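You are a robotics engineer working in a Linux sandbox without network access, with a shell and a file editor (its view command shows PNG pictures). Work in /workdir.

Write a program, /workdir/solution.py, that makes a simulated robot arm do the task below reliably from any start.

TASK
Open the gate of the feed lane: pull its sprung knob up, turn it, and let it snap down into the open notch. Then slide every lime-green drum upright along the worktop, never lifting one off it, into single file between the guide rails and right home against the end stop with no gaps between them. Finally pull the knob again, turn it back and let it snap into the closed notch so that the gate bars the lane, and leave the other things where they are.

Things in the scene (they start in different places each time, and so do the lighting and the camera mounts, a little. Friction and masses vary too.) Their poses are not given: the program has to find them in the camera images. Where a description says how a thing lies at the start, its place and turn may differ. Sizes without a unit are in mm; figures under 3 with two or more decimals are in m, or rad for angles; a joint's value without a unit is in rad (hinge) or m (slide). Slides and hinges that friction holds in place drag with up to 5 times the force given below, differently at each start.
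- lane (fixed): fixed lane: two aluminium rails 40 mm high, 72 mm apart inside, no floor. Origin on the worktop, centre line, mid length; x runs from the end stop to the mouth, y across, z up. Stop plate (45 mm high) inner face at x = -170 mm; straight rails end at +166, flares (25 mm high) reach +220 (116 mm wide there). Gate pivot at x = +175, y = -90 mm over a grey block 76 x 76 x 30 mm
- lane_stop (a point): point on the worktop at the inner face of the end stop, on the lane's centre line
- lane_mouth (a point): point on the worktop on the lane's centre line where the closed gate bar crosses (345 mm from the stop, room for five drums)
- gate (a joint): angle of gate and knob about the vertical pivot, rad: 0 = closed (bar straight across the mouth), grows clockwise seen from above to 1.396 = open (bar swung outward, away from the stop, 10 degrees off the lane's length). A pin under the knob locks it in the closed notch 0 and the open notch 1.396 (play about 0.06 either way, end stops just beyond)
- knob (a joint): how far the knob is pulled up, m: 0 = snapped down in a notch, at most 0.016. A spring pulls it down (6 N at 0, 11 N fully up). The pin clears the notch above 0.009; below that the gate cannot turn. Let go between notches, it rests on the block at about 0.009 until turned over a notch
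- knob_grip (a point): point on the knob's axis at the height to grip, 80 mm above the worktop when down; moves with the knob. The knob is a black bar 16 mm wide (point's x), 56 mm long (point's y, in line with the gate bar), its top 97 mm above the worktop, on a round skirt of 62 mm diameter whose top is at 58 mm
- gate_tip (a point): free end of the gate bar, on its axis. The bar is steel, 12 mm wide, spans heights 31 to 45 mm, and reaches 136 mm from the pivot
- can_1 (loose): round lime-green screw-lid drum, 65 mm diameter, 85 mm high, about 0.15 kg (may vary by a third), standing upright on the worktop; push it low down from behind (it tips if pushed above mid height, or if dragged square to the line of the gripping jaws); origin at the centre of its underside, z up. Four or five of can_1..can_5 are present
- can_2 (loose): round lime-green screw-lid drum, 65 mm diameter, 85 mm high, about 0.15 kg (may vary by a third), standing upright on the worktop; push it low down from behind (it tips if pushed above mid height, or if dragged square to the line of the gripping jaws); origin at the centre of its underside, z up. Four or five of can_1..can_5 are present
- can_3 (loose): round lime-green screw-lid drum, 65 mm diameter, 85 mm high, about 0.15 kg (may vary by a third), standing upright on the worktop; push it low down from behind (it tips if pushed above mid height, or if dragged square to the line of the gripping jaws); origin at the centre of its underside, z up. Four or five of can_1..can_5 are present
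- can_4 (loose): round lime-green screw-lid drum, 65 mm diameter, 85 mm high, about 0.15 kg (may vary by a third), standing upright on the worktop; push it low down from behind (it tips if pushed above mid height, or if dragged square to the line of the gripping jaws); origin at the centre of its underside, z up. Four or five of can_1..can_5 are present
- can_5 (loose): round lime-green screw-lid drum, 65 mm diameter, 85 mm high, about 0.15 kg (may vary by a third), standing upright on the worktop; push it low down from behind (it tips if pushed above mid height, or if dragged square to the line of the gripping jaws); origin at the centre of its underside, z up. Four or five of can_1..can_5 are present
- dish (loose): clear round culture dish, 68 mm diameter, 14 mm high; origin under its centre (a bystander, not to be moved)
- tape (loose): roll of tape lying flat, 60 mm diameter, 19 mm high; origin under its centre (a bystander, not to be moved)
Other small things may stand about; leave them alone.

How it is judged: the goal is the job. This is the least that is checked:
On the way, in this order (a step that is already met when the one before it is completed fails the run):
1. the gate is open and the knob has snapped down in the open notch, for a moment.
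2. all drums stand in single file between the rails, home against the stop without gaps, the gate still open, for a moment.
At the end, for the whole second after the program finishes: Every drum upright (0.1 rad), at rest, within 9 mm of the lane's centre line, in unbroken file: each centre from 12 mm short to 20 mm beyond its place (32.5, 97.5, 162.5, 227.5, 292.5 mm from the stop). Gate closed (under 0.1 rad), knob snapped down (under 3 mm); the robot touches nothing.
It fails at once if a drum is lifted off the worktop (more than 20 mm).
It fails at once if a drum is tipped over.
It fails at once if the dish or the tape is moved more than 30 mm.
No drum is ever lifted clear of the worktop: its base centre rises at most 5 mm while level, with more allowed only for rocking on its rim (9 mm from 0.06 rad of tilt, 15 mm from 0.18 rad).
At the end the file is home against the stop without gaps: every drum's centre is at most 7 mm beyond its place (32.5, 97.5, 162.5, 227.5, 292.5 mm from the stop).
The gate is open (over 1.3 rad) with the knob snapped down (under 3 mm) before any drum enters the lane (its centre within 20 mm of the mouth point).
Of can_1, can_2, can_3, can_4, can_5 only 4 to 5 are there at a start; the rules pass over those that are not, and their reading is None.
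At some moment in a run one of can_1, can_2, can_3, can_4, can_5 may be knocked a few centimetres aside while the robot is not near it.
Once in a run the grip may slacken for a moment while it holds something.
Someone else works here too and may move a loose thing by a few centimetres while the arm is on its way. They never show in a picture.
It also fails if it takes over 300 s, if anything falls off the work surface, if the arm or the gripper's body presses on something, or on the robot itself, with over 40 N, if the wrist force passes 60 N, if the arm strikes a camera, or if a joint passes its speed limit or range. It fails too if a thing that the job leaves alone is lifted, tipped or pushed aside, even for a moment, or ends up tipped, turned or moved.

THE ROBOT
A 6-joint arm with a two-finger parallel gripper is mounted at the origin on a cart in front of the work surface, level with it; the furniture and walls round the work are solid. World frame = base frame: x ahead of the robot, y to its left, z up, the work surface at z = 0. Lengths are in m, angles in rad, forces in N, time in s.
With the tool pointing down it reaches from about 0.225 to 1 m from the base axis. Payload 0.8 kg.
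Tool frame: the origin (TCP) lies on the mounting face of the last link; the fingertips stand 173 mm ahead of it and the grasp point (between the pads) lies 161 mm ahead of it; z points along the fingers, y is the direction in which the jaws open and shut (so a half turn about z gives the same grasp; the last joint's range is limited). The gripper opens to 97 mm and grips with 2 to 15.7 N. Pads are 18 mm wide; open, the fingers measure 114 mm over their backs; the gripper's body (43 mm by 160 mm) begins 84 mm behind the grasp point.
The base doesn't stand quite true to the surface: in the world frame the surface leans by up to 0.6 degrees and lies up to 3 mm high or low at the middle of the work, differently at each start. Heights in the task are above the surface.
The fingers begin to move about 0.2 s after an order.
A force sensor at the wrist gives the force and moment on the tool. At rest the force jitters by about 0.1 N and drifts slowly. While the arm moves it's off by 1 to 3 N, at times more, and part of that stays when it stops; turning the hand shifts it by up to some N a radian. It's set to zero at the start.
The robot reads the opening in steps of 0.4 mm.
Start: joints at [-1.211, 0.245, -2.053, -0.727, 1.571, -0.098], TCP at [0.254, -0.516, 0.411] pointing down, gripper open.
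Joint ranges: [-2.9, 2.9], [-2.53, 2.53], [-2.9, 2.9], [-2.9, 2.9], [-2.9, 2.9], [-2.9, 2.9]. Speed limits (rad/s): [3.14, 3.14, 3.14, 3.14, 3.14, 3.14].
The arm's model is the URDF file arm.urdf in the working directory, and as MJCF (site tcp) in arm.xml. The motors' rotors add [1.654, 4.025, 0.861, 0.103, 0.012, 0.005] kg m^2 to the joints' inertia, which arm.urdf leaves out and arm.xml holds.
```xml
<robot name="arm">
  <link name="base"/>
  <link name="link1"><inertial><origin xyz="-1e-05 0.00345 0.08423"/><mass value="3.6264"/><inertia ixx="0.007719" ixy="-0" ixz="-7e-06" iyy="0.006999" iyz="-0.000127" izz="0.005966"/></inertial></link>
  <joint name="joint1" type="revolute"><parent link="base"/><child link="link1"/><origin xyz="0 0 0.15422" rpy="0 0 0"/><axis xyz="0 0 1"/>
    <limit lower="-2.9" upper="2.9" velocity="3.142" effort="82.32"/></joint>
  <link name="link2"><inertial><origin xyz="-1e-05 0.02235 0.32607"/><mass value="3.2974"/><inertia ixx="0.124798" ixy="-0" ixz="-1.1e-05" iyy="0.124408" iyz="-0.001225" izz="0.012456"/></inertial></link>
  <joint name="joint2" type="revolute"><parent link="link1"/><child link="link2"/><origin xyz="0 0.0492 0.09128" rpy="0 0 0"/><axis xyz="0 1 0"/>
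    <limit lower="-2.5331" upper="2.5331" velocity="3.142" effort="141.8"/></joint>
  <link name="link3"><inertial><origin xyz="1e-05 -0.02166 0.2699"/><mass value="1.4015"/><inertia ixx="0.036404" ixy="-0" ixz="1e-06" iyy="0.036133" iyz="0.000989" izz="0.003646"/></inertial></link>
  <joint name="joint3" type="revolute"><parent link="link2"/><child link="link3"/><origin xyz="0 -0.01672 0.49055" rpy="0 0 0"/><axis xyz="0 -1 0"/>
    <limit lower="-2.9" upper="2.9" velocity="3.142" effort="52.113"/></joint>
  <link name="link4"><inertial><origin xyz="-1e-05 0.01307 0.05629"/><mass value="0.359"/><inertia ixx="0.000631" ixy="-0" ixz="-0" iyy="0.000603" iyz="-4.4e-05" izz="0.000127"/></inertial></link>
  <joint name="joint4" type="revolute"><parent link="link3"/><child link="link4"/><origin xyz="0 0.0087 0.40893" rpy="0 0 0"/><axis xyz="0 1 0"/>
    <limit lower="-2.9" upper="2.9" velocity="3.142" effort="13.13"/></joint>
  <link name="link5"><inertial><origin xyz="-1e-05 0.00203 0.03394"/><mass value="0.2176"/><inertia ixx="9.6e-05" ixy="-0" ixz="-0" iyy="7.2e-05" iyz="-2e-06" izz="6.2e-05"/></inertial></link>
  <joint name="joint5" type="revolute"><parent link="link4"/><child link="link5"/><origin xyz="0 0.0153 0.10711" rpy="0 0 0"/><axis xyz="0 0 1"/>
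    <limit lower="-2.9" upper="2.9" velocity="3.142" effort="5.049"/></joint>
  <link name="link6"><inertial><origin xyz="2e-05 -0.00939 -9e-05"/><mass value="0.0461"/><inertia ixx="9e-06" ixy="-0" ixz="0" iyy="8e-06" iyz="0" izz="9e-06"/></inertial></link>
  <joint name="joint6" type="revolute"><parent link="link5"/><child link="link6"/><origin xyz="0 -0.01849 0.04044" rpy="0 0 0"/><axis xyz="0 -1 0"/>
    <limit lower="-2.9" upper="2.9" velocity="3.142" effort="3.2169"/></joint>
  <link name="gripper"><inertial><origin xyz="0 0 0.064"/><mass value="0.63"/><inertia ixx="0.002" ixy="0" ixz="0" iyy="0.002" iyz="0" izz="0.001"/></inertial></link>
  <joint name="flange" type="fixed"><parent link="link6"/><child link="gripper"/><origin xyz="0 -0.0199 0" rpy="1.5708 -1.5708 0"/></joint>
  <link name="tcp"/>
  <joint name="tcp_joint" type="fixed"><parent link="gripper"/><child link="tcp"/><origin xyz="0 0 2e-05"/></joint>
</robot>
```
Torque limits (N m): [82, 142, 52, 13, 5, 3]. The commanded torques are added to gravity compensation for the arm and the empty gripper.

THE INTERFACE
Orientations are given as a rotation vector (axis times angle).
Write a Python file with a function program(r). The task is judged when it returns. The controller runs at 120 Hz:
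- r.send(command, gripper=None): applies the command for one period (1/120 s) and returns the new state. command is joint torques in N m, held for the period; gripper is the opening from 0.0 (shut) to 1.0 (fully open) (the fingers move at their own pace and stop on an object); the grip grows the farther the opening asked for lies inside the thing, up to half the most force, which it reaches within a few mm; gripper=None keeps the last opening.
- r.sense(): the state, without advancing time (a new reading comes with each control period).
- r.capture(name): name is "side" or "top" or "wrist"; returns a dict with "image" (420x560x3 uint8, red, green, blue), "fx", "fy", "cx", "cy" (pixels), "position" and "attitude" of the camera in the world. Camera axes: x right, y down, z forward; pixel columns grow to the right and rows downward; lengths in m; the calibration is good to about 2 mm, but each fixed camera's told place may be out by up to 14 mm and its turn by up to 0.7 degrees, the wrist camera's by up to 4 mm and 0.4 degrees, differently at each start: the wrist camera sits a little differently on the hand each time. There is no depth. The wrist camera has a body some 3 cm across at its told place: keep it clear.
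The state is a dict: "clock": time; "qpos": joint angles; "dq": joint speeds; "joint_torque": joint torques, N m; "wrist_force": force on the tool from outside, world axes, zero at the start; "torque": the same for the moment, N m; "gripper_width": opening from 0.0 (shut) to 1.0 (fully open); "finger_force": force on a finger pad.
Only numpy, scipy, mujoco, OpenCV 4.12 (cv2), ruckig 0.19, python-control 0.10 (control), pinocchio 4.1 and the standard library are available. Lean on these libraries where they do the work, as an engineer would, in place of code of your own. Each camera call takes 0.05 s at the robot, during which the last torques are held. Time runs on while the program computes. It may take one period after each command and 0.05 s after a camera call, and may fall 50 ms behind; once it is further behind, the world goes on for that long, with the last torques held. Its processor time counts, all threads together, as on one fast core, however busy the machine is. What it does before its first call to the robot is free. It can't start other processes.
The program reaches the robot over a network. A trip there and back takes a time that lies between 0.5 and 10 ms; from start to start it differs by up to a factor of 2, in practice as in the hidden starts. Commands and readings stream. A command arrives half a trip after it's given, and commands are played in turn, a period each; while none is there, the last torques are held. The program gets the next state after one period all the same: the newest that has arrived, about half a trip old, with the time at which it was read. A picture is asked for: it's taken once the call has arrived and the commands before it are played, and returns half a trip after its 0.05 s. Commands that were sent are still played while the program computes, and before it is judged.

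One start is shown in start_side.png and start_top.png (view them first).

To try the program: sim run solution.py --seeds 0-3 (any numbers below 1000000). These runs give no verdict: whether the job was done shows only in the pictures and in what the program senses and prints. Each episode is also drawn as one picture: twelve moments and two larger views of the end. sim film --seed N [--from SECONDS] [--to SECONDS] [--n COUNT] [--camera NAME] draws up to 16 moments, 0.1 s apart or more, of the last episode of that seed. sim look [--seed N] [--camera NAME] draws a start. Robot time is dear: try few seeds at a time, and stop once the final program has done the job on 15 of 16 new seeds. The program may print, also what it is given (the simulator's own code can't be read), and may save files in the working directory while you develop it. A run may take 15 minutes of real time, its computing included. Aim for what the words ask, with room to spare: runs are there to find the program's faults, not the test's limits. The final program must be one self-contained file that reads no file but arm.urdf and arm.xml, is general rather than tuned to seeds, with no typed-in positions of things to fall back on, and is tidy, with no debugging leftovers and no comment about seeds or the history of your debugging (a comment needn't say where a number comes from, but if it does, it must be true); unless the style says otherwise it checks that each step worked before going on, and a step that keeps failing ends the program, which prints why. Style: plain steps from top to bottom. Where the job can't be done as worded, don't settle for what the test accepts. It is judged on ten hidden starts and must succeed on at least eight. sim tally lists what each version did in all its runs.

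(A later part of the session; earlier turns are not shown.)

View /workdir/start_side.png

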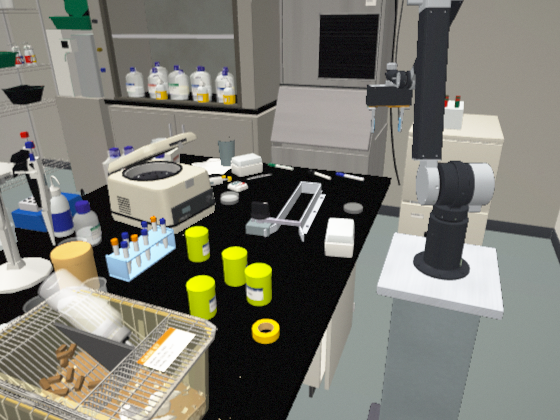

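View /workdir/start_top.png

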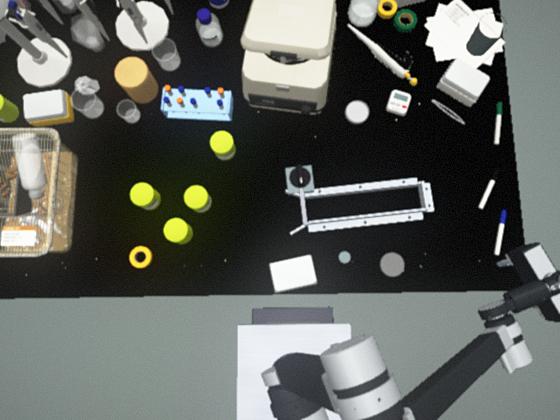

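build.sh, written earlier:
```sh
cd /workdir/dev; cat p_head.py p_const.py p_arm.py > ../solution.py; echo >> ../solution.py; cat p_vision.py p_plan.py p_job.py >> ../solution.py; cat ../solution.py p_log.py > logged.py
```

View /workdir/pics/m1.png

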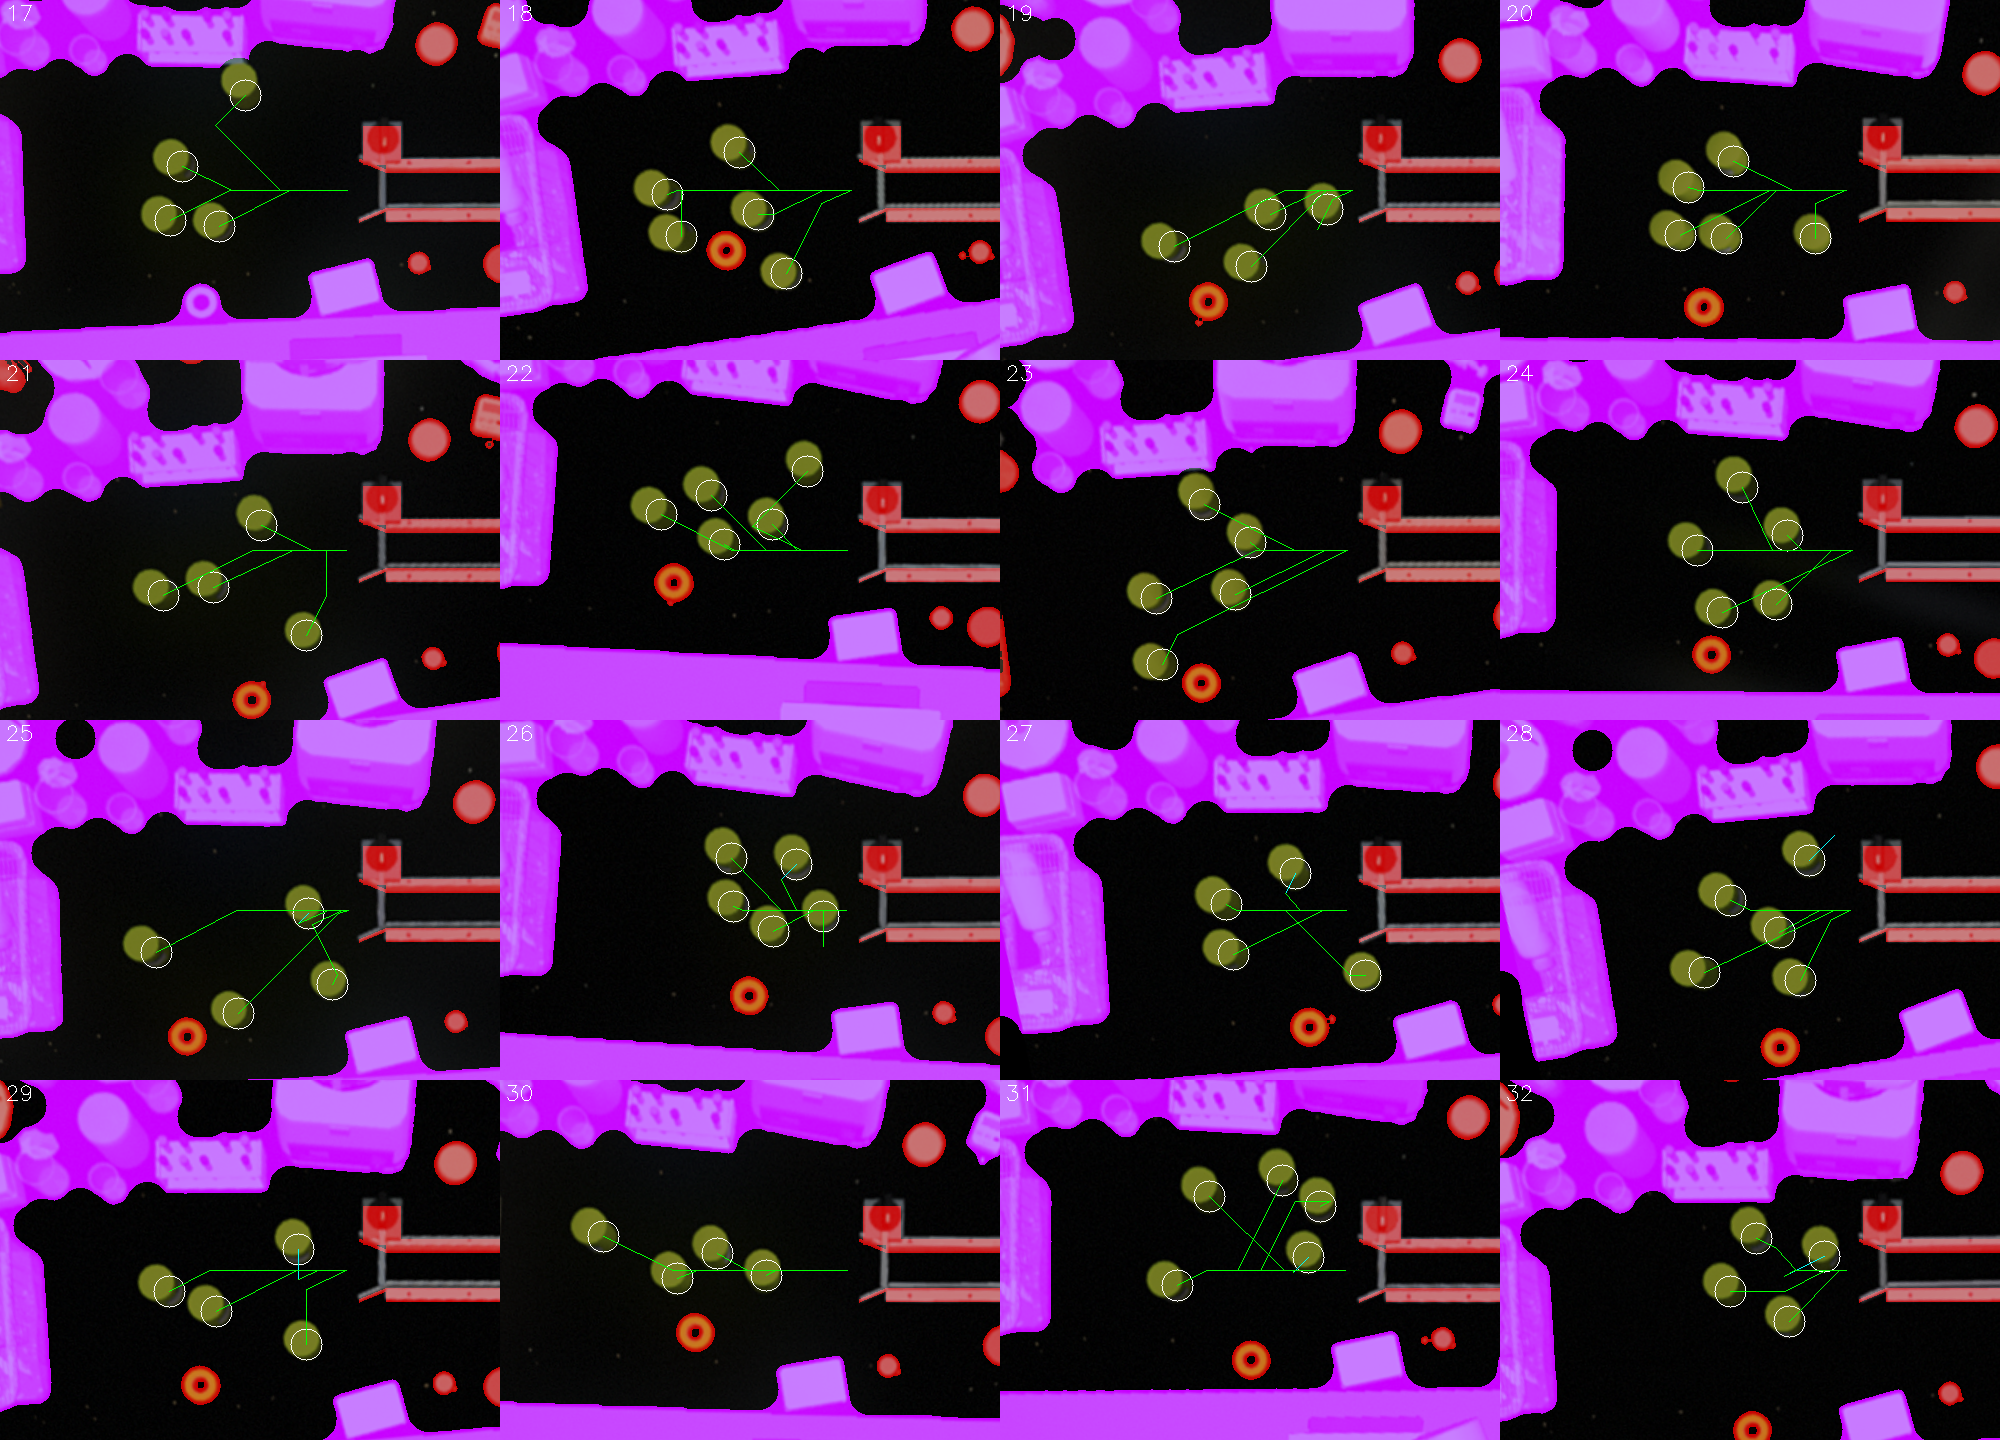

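```bash
cd /workdir && python - <<'EOF'
s=open('dev/p_plan.py').read()
s=s.replace("np.where(spare > 0.025, 0, np.inf)","np.where((spare > 0.025) & ~behind_gate(places), 0, np.inf)")
s=s.replace("def plan_slide(",'''def behind_gate(xy):
    """Whether a place lies in the pocket that the open gate bar makes."""
    return (xy[..., 0] < PIVOT[0] + BAR_LENGTH + 0.05) & (xy[..., 1] < PIVOT[1])


def plan_slide(''')
open('dev/p_plan.py','w').write(s)
s=open('dev/p_job.py').read()
s=s.replace('''    # ---- the gate
''','''    # ---- the gate

    def in_gates_way(self):
        """Which drums the opening gate would strike or shut in."""
        return [i for i, drum in enumerate(self.drums) if self.chart.in_swing(drum)
                or behind_gate(drum) and plan_slide(self.chart, GATE_OPEN, drum, [], park=False)[0] > 1.5]
''')
s=s.replace("if any(map(self.chart.in_swing, self.drums)):","if self.in_gates_way():").replace("if any(map(job.chart.in_swing, job.drums)):","if job.in_gates_way():").replace("[i for i, drum in enumerate(self.drums) if self.chart.in_swing(drum)], park=True","self.in_gates_way(), park=True")
open('dev/p_job.py','w').write(s)
EOF
sh dev/build.sh; time sim run dev/logged.py --seeds 9
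```

```text
seed 9: ran (81.82 s, 0.64 s of it while the program computed)
  peaks (forces smoothed over 0.04 s; joint_speed as a share of its limit): {'wrist_N': 24.25, 'joint_speed': 0.6}; upsets: ['can_1 was moved 22 mm at 7.1 s', 'can_5 knocked at 43.2 s']
  printed:
       0.2 s  found the lane and 4 drums
      17.1 s  worktop leans by -6.8, -3.6 mrad
      36.2 s  slid a drum out of the gate's swing
      39.7 s  gate at 0.002 rad, knob at 0.4 mm
      45.5 s  the knob would not turn
      48.6 s  gate at 0.777 rad, knob at 11.3 mm
      51.9 s  the fingers met something above the knob
      53.9 s  gate at 0.775 rad, knob at 11.4 mm
      57.1 s  the fingers met something above the knob
      59.1 s  gate at 0.774 rad, knob at 11.3 mm
      62.4 s  the fingers met something above the knob
      64.4 s  gate at 0.774 rad, knob at 11.3 mm
      67.7 s  the fingers met something above the knob
      69.7 s  gate at 0.774 rad, knob at 11.3 mm
      73.0 s  the fingers met something above the knob
      75.0 s  gate at 0.774 rad, knob at 11.3 mm
      78.3 s  the fingers met something above the knob
      80.3 s  gate at 0.773 rad, knob at 11.3 mm
      80.3 s  stopped: the gate would not open
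    corr {'top': [0.3, 6.2, -2.4, -6.6, 2.7, -6.6], 'wrist': [-1.5, -1.8, -0.2, -11.5, -0.8, 1.9]} fric [ 5.28 11.36  3.72  0.96  0.41  0.24]
    log 22438
seed 9 drawn, picture: /workdir/pics/film_2_9.png
1 run

real	3m24.603s
user	0m0.066s
sys	0m0.017s
```

```bash
cd /workdir && cat > dev/plot.py <<'EOF'
import pickle,sys,numpy as np
import matplotlib; matplotlib.use('Agg'); import matplotlib.pyplot as plt
exec(open('solution.py').read())
L,pics,lane,corr,frame=pickle.load(open(f'dev/log_{sys.argv[1]}.pkl','rb')); t0,t1=map(float,sys.argv[2:4])
L=L[(L[:,0]>t0)&(L[:,0]<t1)]; t=L[:,0]
class R:
    def sense(s): return dict(qpos=L[0,1:7])
a=Arm(R()); a.reframe(*frame); lane=Lane(*lane)
P=np.array([a.hand(q)[0] for q in L[:,1:7]]); G=np.array([a.hand(q)[0] for q in L[:,7:13]])
fig,ax=plt.subplots(7,1,figsize=(18,14),sharex=True)
ax[0].plot(t,np.c_[lane.to_lane(P[:,:2]),P[:,2],(L[:,16]-lane.hand_yaw)/10]); ax[1].plot(t,1e3*np.c_[(P-G)[:,:2]@turn(lane.yaw),(P-G)[:,2]]); ax[2].plot(t,1e3*(L[:,1:7]-L[:,7:13]))
ax[3].plot(t,np.c_[L[:,19:21]@turn(lane.yaw),L[:,21]]); ax[4].plot(t,L[:,22:25]); ax[5].plot(t,97*L[:,[25,27]]); ax[6].plot(t,L[:,26])
for x,n in zip(ax,['pose','err mm','joint err','F','M','gap','finger']): x.grid(); x.set_ylabel(n)
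plt.tight_layout(); plt.savefig('pics/a.png')
EOF
python dev/plot.py 22438 28 54
```

View /workdir/pics/a.png

View /workdir/pics/film_2_9.png

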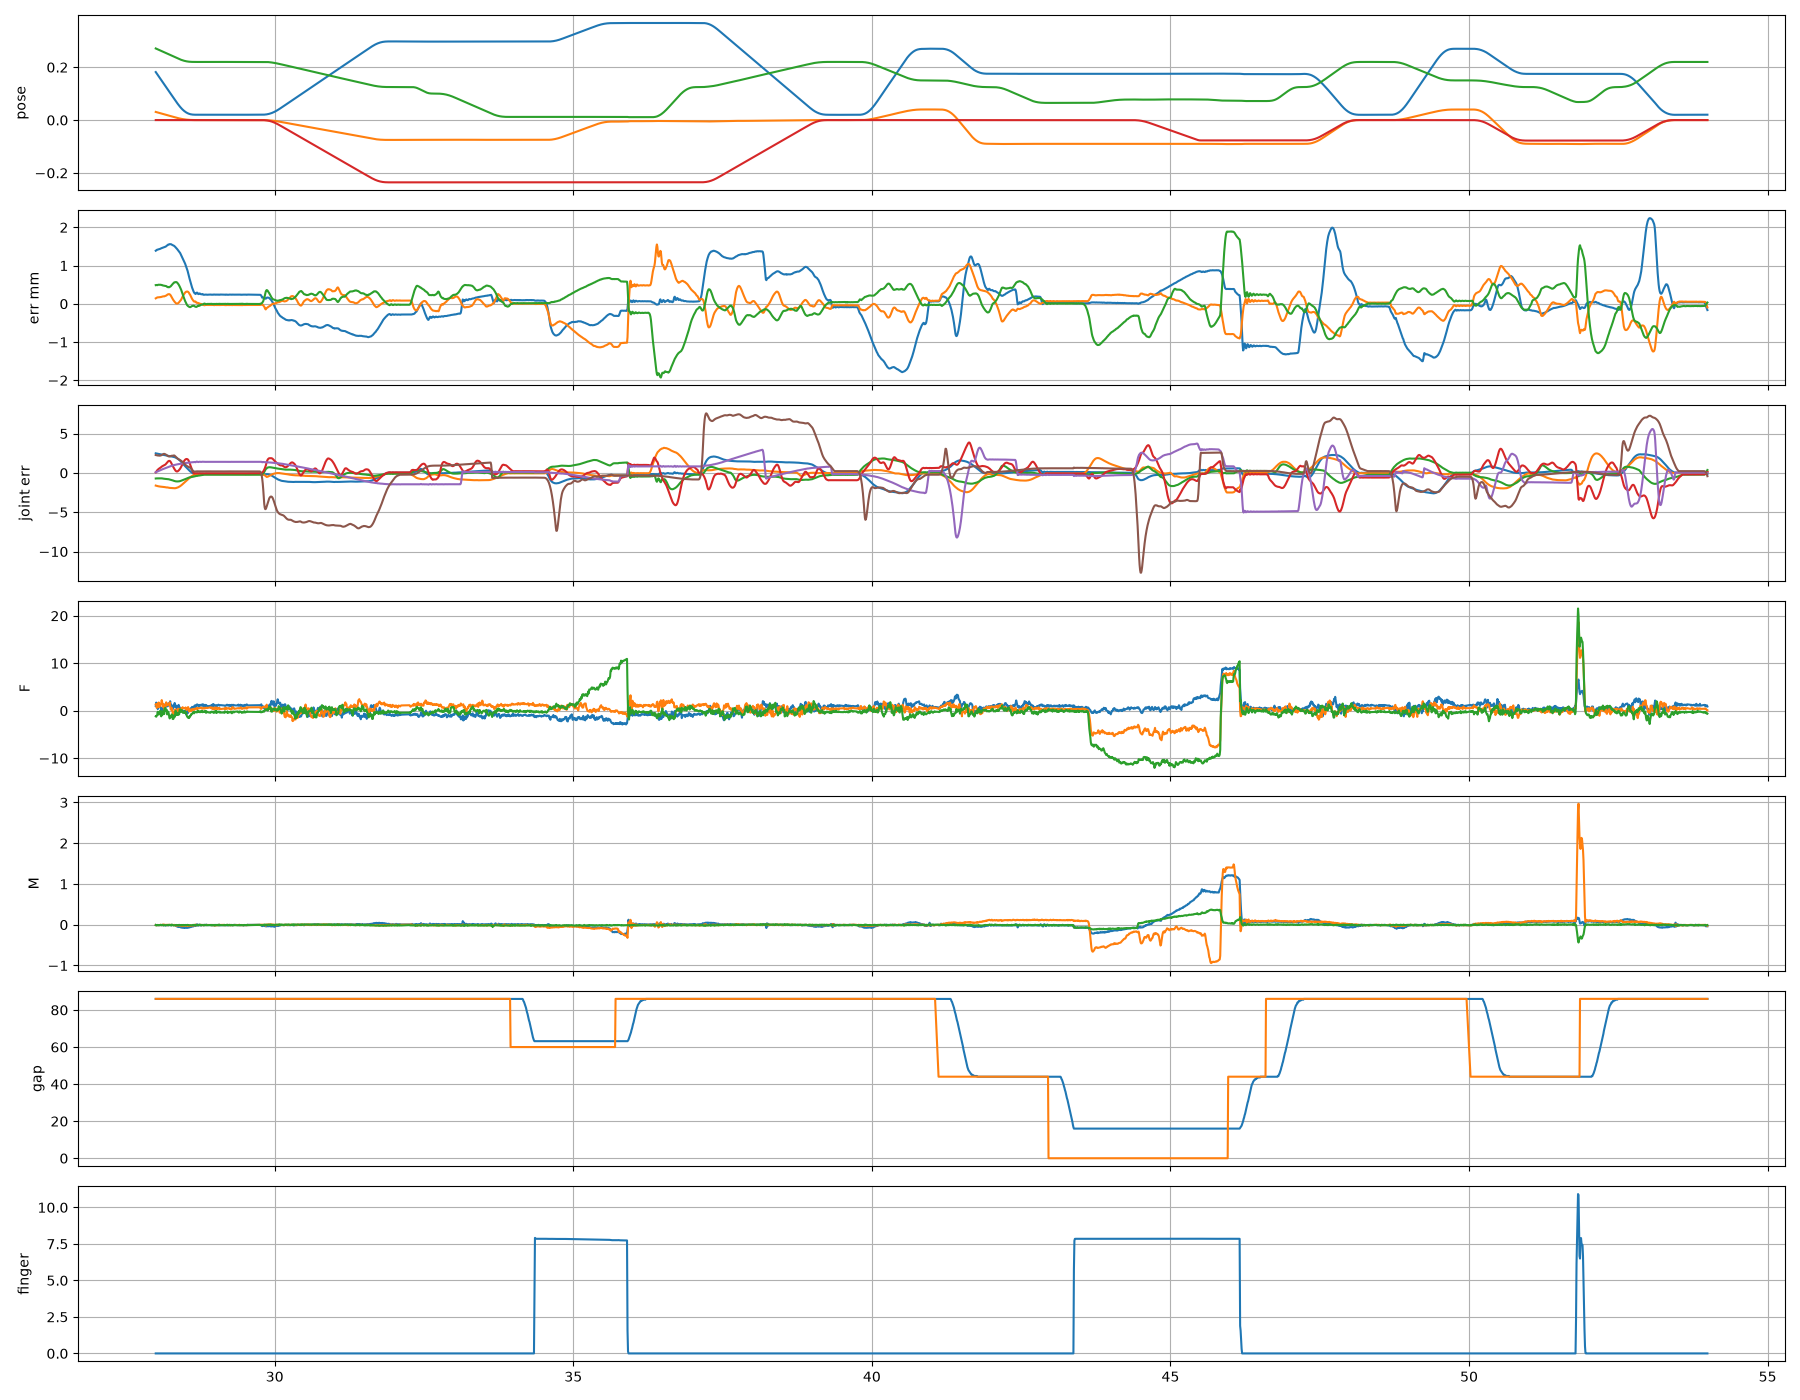

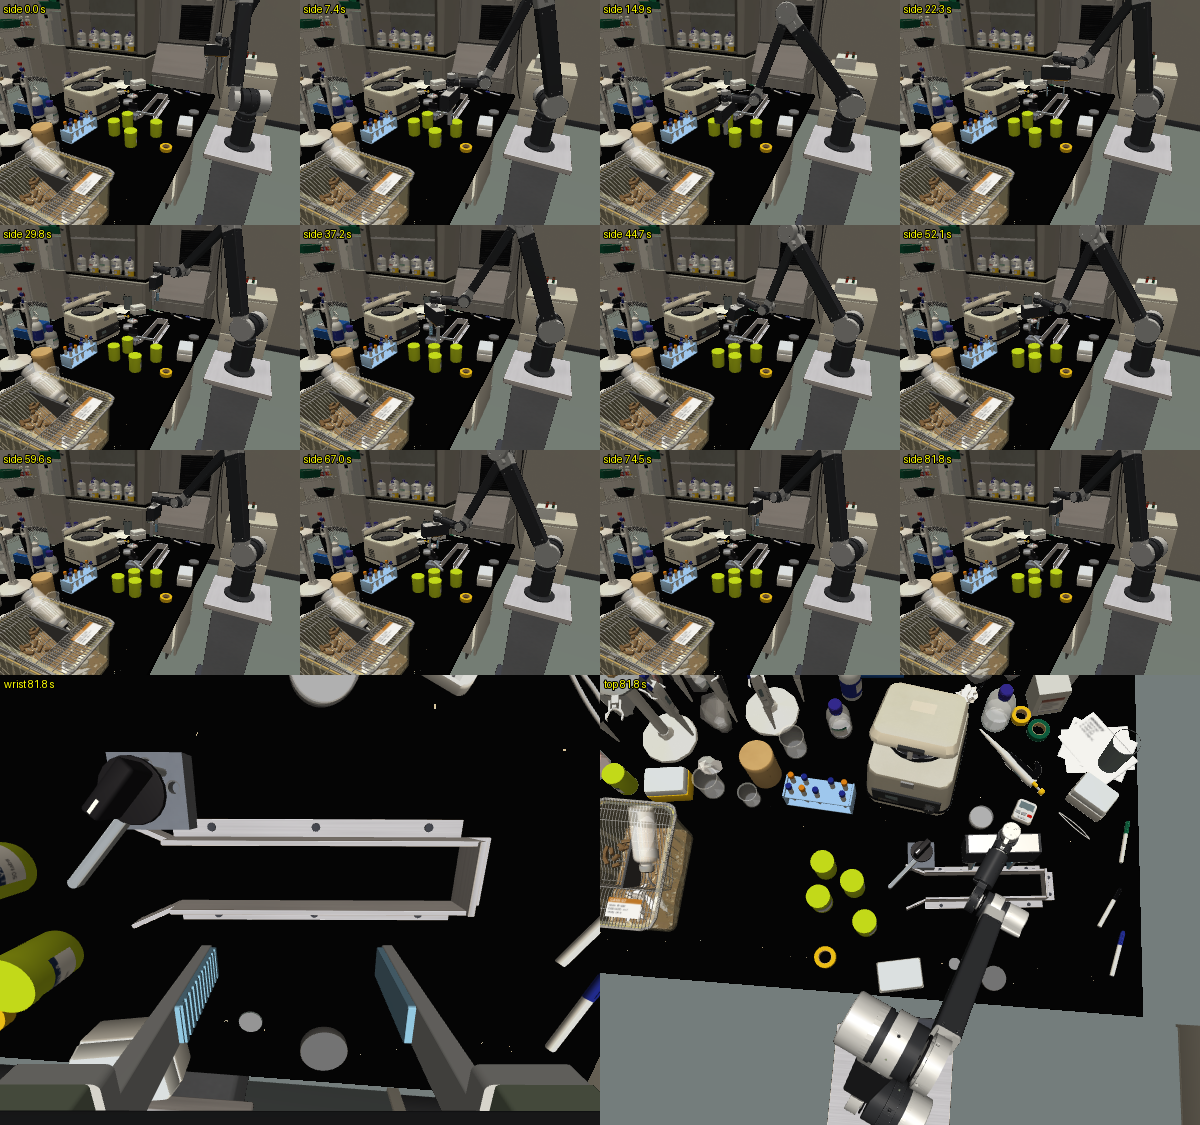

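```bash
cd /workdir && cat > dev/t_cal.py <<'EOF'
import pickle,sys
exec(open('solution.py').read())
np.set_printoptions(precision=2,suppress=True,linewidth=200)
L,pics,lane,corr,frame=pickle.load(open(f'dev/log_{sys.argv[1]}.pkl','rb')); lane=Lane(*lane)
class A: bench_rotation,bench_origin=frame
W=[View(p,A,corr['wrist']) for p in pics if p['name']=='wrist'][:12]
tiles=[]
for v in W:
    print('%.1f'%v.shot['t'],'cam',1e3*lane.to_lane(v.position[:2]),round(1e3*v.position[2]))
    for e in lane_edges(0.):
        px=trace_edge(v,lane,e,.003); m=edge_misfit(v,lane,e,px)
        if len(m): print('    edge',e[1],len(m),m[::max(1,len(m)//6)])
    p=find_pointer(v,pointer_place(lane,0.))
    if p is not None: print('    ptr',1e3*(lane.to_lane(v.on_plane(p,KNOB_TOP))-PIVOT))
    print('    drums',sorted([(1e3*lane.to_lane(d)).round(1).tolist() for d in find_drums(v)]))
    s=np.arange(-.04,.04,.0002); tiles.append(v.sample(v.shot['image'],lane.to_bench(PIVOT+grid(s,s)),KNOB_TOP)[...,::-1].copy()); cv2.line(tiles[-1],(200,0),(200,400),(0,0,255)); cv2.line(tiles[-1],(0,200),(400,200),(0,0,255))
print('top',sorted([(1e3*lane.to_lane(d)).round(1).tolist() for d in find_drums(View([p for p in pics if p['name']=='top'][1],A,corr['top']))]))
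cv2.imwrite('pics/a.png',np.vstack([np.hstack(tiles[3:7]),np.hstack(tiles[7:11])]))
EOF
python dev/t_cal.py 22438
```

View /workdir/pics/a.png

```text
2.2 cam [51.97 33.52] 277
    edge [1. 0.] 20 [-0.73 -0.68 -0.51 -0.44 -0.35 -0.33 -0.13]
    drums []
8.0 cam [511.78  24.3 ] 279
    drums [[335.5, 106.1], [460.1, 35.4]]
13.0 cam [ 398.56 -123.57] 280
    edge [-1. -0.] 6 [0.44 0.45 0.4  0.51 0.46 0.53]
    drums [[298.6, -76.3], [400.8, -110.2], [459.9, 35.1]]
18.8 cam [ 19.96 -97.98] 372
    edge [1. 0.] 20 [-0.13  0.13  0.25  0.12  0.22  0.32  0.45]
    edge [0. 1.] 30 [ 0.92  0.57  0.16  0.04 -0.4  -0.76]
    ptr [ 0.42 16.28]
    drums []
21.0 cam [100.29  46.24] 322
    edge [1. 0.] 20 [0.32 0.42 0.47 0.59 0.47 0.46 0.38]
    edge [ 0. -1.] 14 [0.39 0.45 0.5  0.6  0.84 0.82 1.05]
    ptr [ 0.09 16.15]
    drums [[297.8, -75.5], [334.7, 106.8]]
22.4 cam [115.79  34.13] 322
    edge [1. 0.] 20 [-0.13  0.01  0.14  0.1   0.16  0.21  0.24]
    ptr [-0.39 16.11]
    drums [[296.9, -75.3], [334.8, 106.7]]
24.0 cam [146.99 -89.23] 322
    edge [1. 0.] 20 [0.45 0.26 0.09 0.54 0.79 0.44 0.37]
    edge [0. 1.] 26 [ 0.69  0.04 -0.05 -0.25 -0.68 -0.51 -1.19]
    ptr [ 0.08 16.37]
    drums [[296.8, -76.2], [334.6, 106.0]]
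25.5 cam [236.27  23.64] 322
    edge [-1. -0.] 20 [-0.2  -0.22 -0.26 -0.34 -0.39 -0.37 -0.48]
    ptr [ 0.08 15.83]
    drums []
27.2 cam [367.34 -17.79] 481
    edge [-1. -0.] 20 [0.1  0.09 0.15 0.19 0.23 0.3  0.28]
    ptr [-0.9  17.28]
    drums [[297.8, -74.5], [334.5, 107.6], [400.2, -108.1], [459.2, 36.6]]
28.9 cam [ 18.34 -84.6 ] 372
    edge [1. 0.] 20 [-0.12 -0.2  -0.04  0.06  0.25  0.33  0.52]
    edge [0. 1.] 30 [ 0.46  0.38  0.25  0.21  0.   -0.64]
    ptr [ 0.36 16.45]
    drums []
29.3 cam [ 18.34 -84.6 ] 372
    edge [1. 0.] 20 [-0.18 -0.24 -0.17  0.11  0.16  0.32  0.48]
    edge [0. 1.] 30 [ 0.47  0.35  0.2   0.23  0.   -0.59]
    ptr [ 0.36 16.46]
    drums []
32.1 cam [239.09 -14.02] 277
    edge [-1. -0.] 14 [-0.26 -0.29 -0.49 -0.46 -0.47 -0.45 -0.52]
    ptr [-0.89 17.24]
    drums [[297.3, -74.6], [400.1, -109.3], [458.9, 35.9]]
top [[298.2, -75.0], [334.1, 107.3], [400.1, -108.3], [459.2, 37.0]]
```

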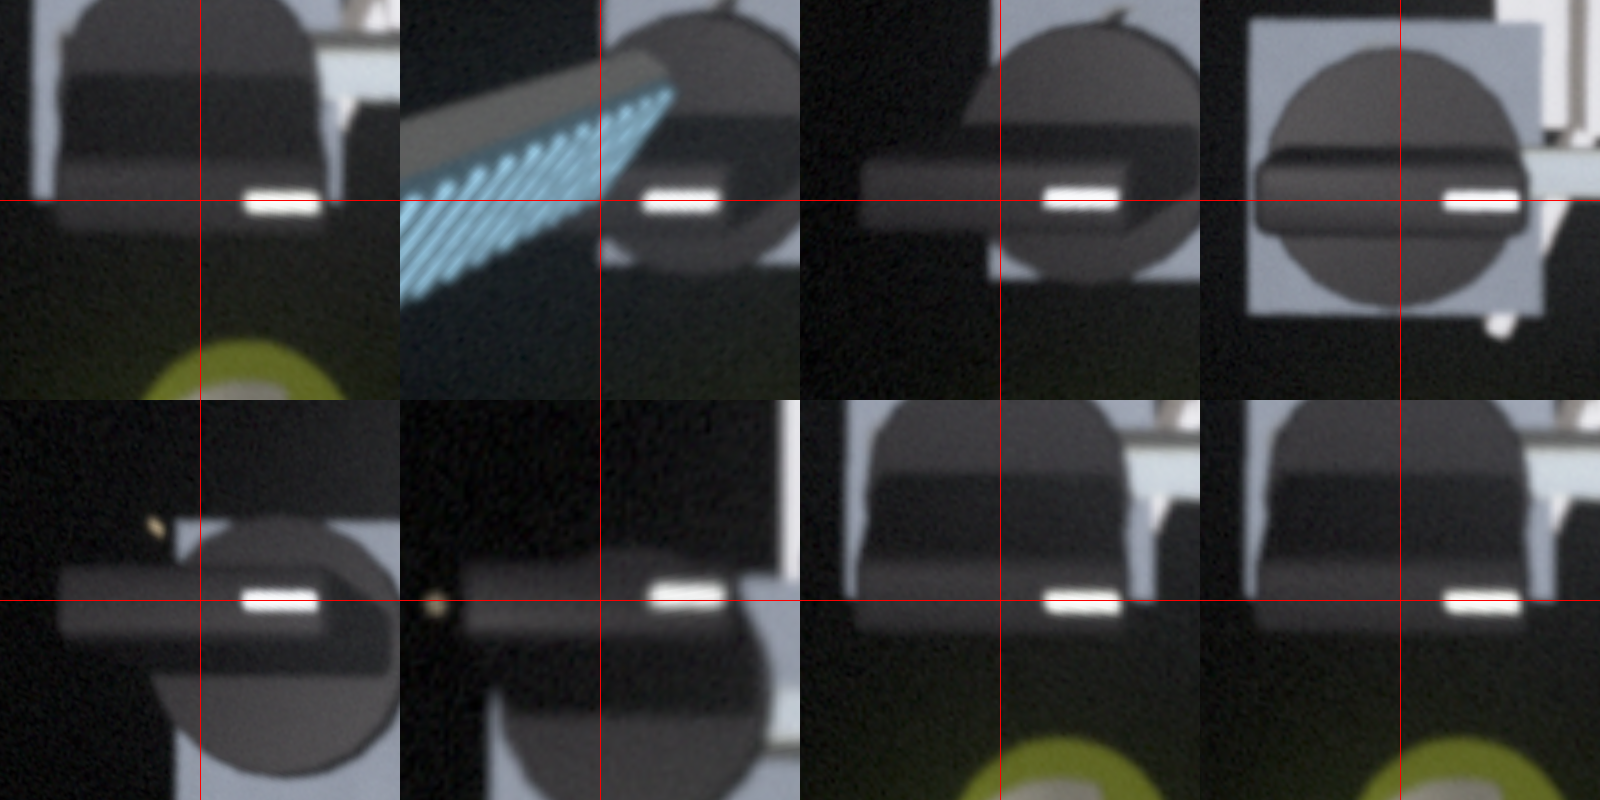

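```bash
cd /workdir && cat > dev/t_cal2.py <<'EOF'
import pickle,sys
exec(open('solution.py').read())
np.set_printoptions(precision=2,suppress=True,linewidth=200)
L,pics,lane,corr,frame=pickle.load(open(f'dev/log_{sys.argv[1]}.pkl','rb')); lane0=Lane(*lane)
class A: bench_rotation,bench_origin=frame
W=[View(p,A,corr['wrist']) for p in pics if p['name']=='wrist'][:11]
T=[[trace_edge(v,lane0,e,.003) for e in lane_edges(0.)] for v in W]; Pt=[find_pointer(v,pointer_place(lane0,0.)) for v in W]
D0=find_drums(W[8]); DP=[[(int(np.argmin(np.linalg.norm(np.array(D0)-d,axis=1))),v.pixels(d,DRUM_HEIGHT)) for d in find_drums(v)] for v in W]
f0=W[0].focal.copy(); c0=W[0].centre.copy()
for free in ([0,1,2],[0,1,2,3],[0,1,2,3,4],[0,1,2,3,4,5,6],[0,1,2,3,4,5,6,7,8]):
  def f(x):
    e=np.zeros(9); e[free]=x[10+2*len(D0):]; ln=Lane(*x[:3]); out=[]; D=x[10:10+2*len(D0)].reshape(-1,2)
    und=lambda p:c0+(p-c0)*(1+e[4]*(((p-c0)/f0)**2).sum(-1,keepdims=True))
    for v,t,p,dp in zip(W,T,Pt,DP):
        v.focal=f0*(1+e[3]); v.centre=c0+1000*e[7:9]; v.aim(x[4:10])
        out+=[edge_misfit(v,ln,ed,und(px))-1e3*e[1] for ed,px in zip(lane_edges(x[3]),t)]
        if p is not None: out.append(4e3*(v.on_plane(und(p),KNOB_TOP+e[2])-ln.to_bench(PIVOT+(POINTER_RADIUS+e[0])*bar_direction(x[3]))))
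        for i,p in dp: out.append(3e3*(v.on_plane(und(p),DRUM_HEIGHT+e[5])-D[i]))
    return np.concatenate(out+[[e[6]]])
  r=least_squares(f,np.r_[lane,0,corr['wrist'],np.ravel(D0),np.zeros(len(free))],loss='soft_l1',f_scale=.5,x_scale=.001)
  print('rms %.3f'%r.fun.std(),'lane',1e3*(r.x[:3]-lane),'gate',1e3*r.x[3:4],'corr',1e3*r.x[4:10],'r,bias,h,f,k1,hd,-,c',1e3*r.x[10+2*len(D0):])
EOF
python dev/t_cal2.py 22438
```

```text
rms 0.185 lane [ 0.49  0.37 -3.78] gate [0.18] corr [-1.18  0.72 -0.81 -4.36 -2.27  0.26] r,bias,h,f,k1,hd,-,c [1.97 0.4  2.4 ]
rms 0.179 lane [ 0.47  0.37 -3.86] gate [0.17] corr [-1.16  0.77 -1.33 -4.13 -2.31  0.31] r,bias,h,f,k1,hd,-,c [1.94 0.36 2.4  1.87]
rms 0.178 lane [ 0.48  0.38 -3.84] gate [0.17] corr [-1.17  0.78 -1.41 -4.08 -2.27  0.29] r,bias,h,f,k1,hd,-,c [ 1.94  0.36  2.39  1.91 -0.6 ]
rms 0.160 lane [ 0.46  0.4  -4.05] gate [-0.26] corr [-1.16  0.59 -0.82 -4.04 -2.29  0.32] r,bias,h,f,k1,hd,-,c [ 1.91  0.19  1.86  1.47 -0.4  -0.61  0.  ]
rms 0.160 lane [ 0.46  0.41 -4.04] gate [-0.38] corr [-1.21  0.61 -0.8  -4.22 -2.59  0.29] r,bias,h,f,k1,hd,-,c [ 1.91  0.18  1.86  1.46 -0.23 -0.61 -0.   -0.16  0.07]
```

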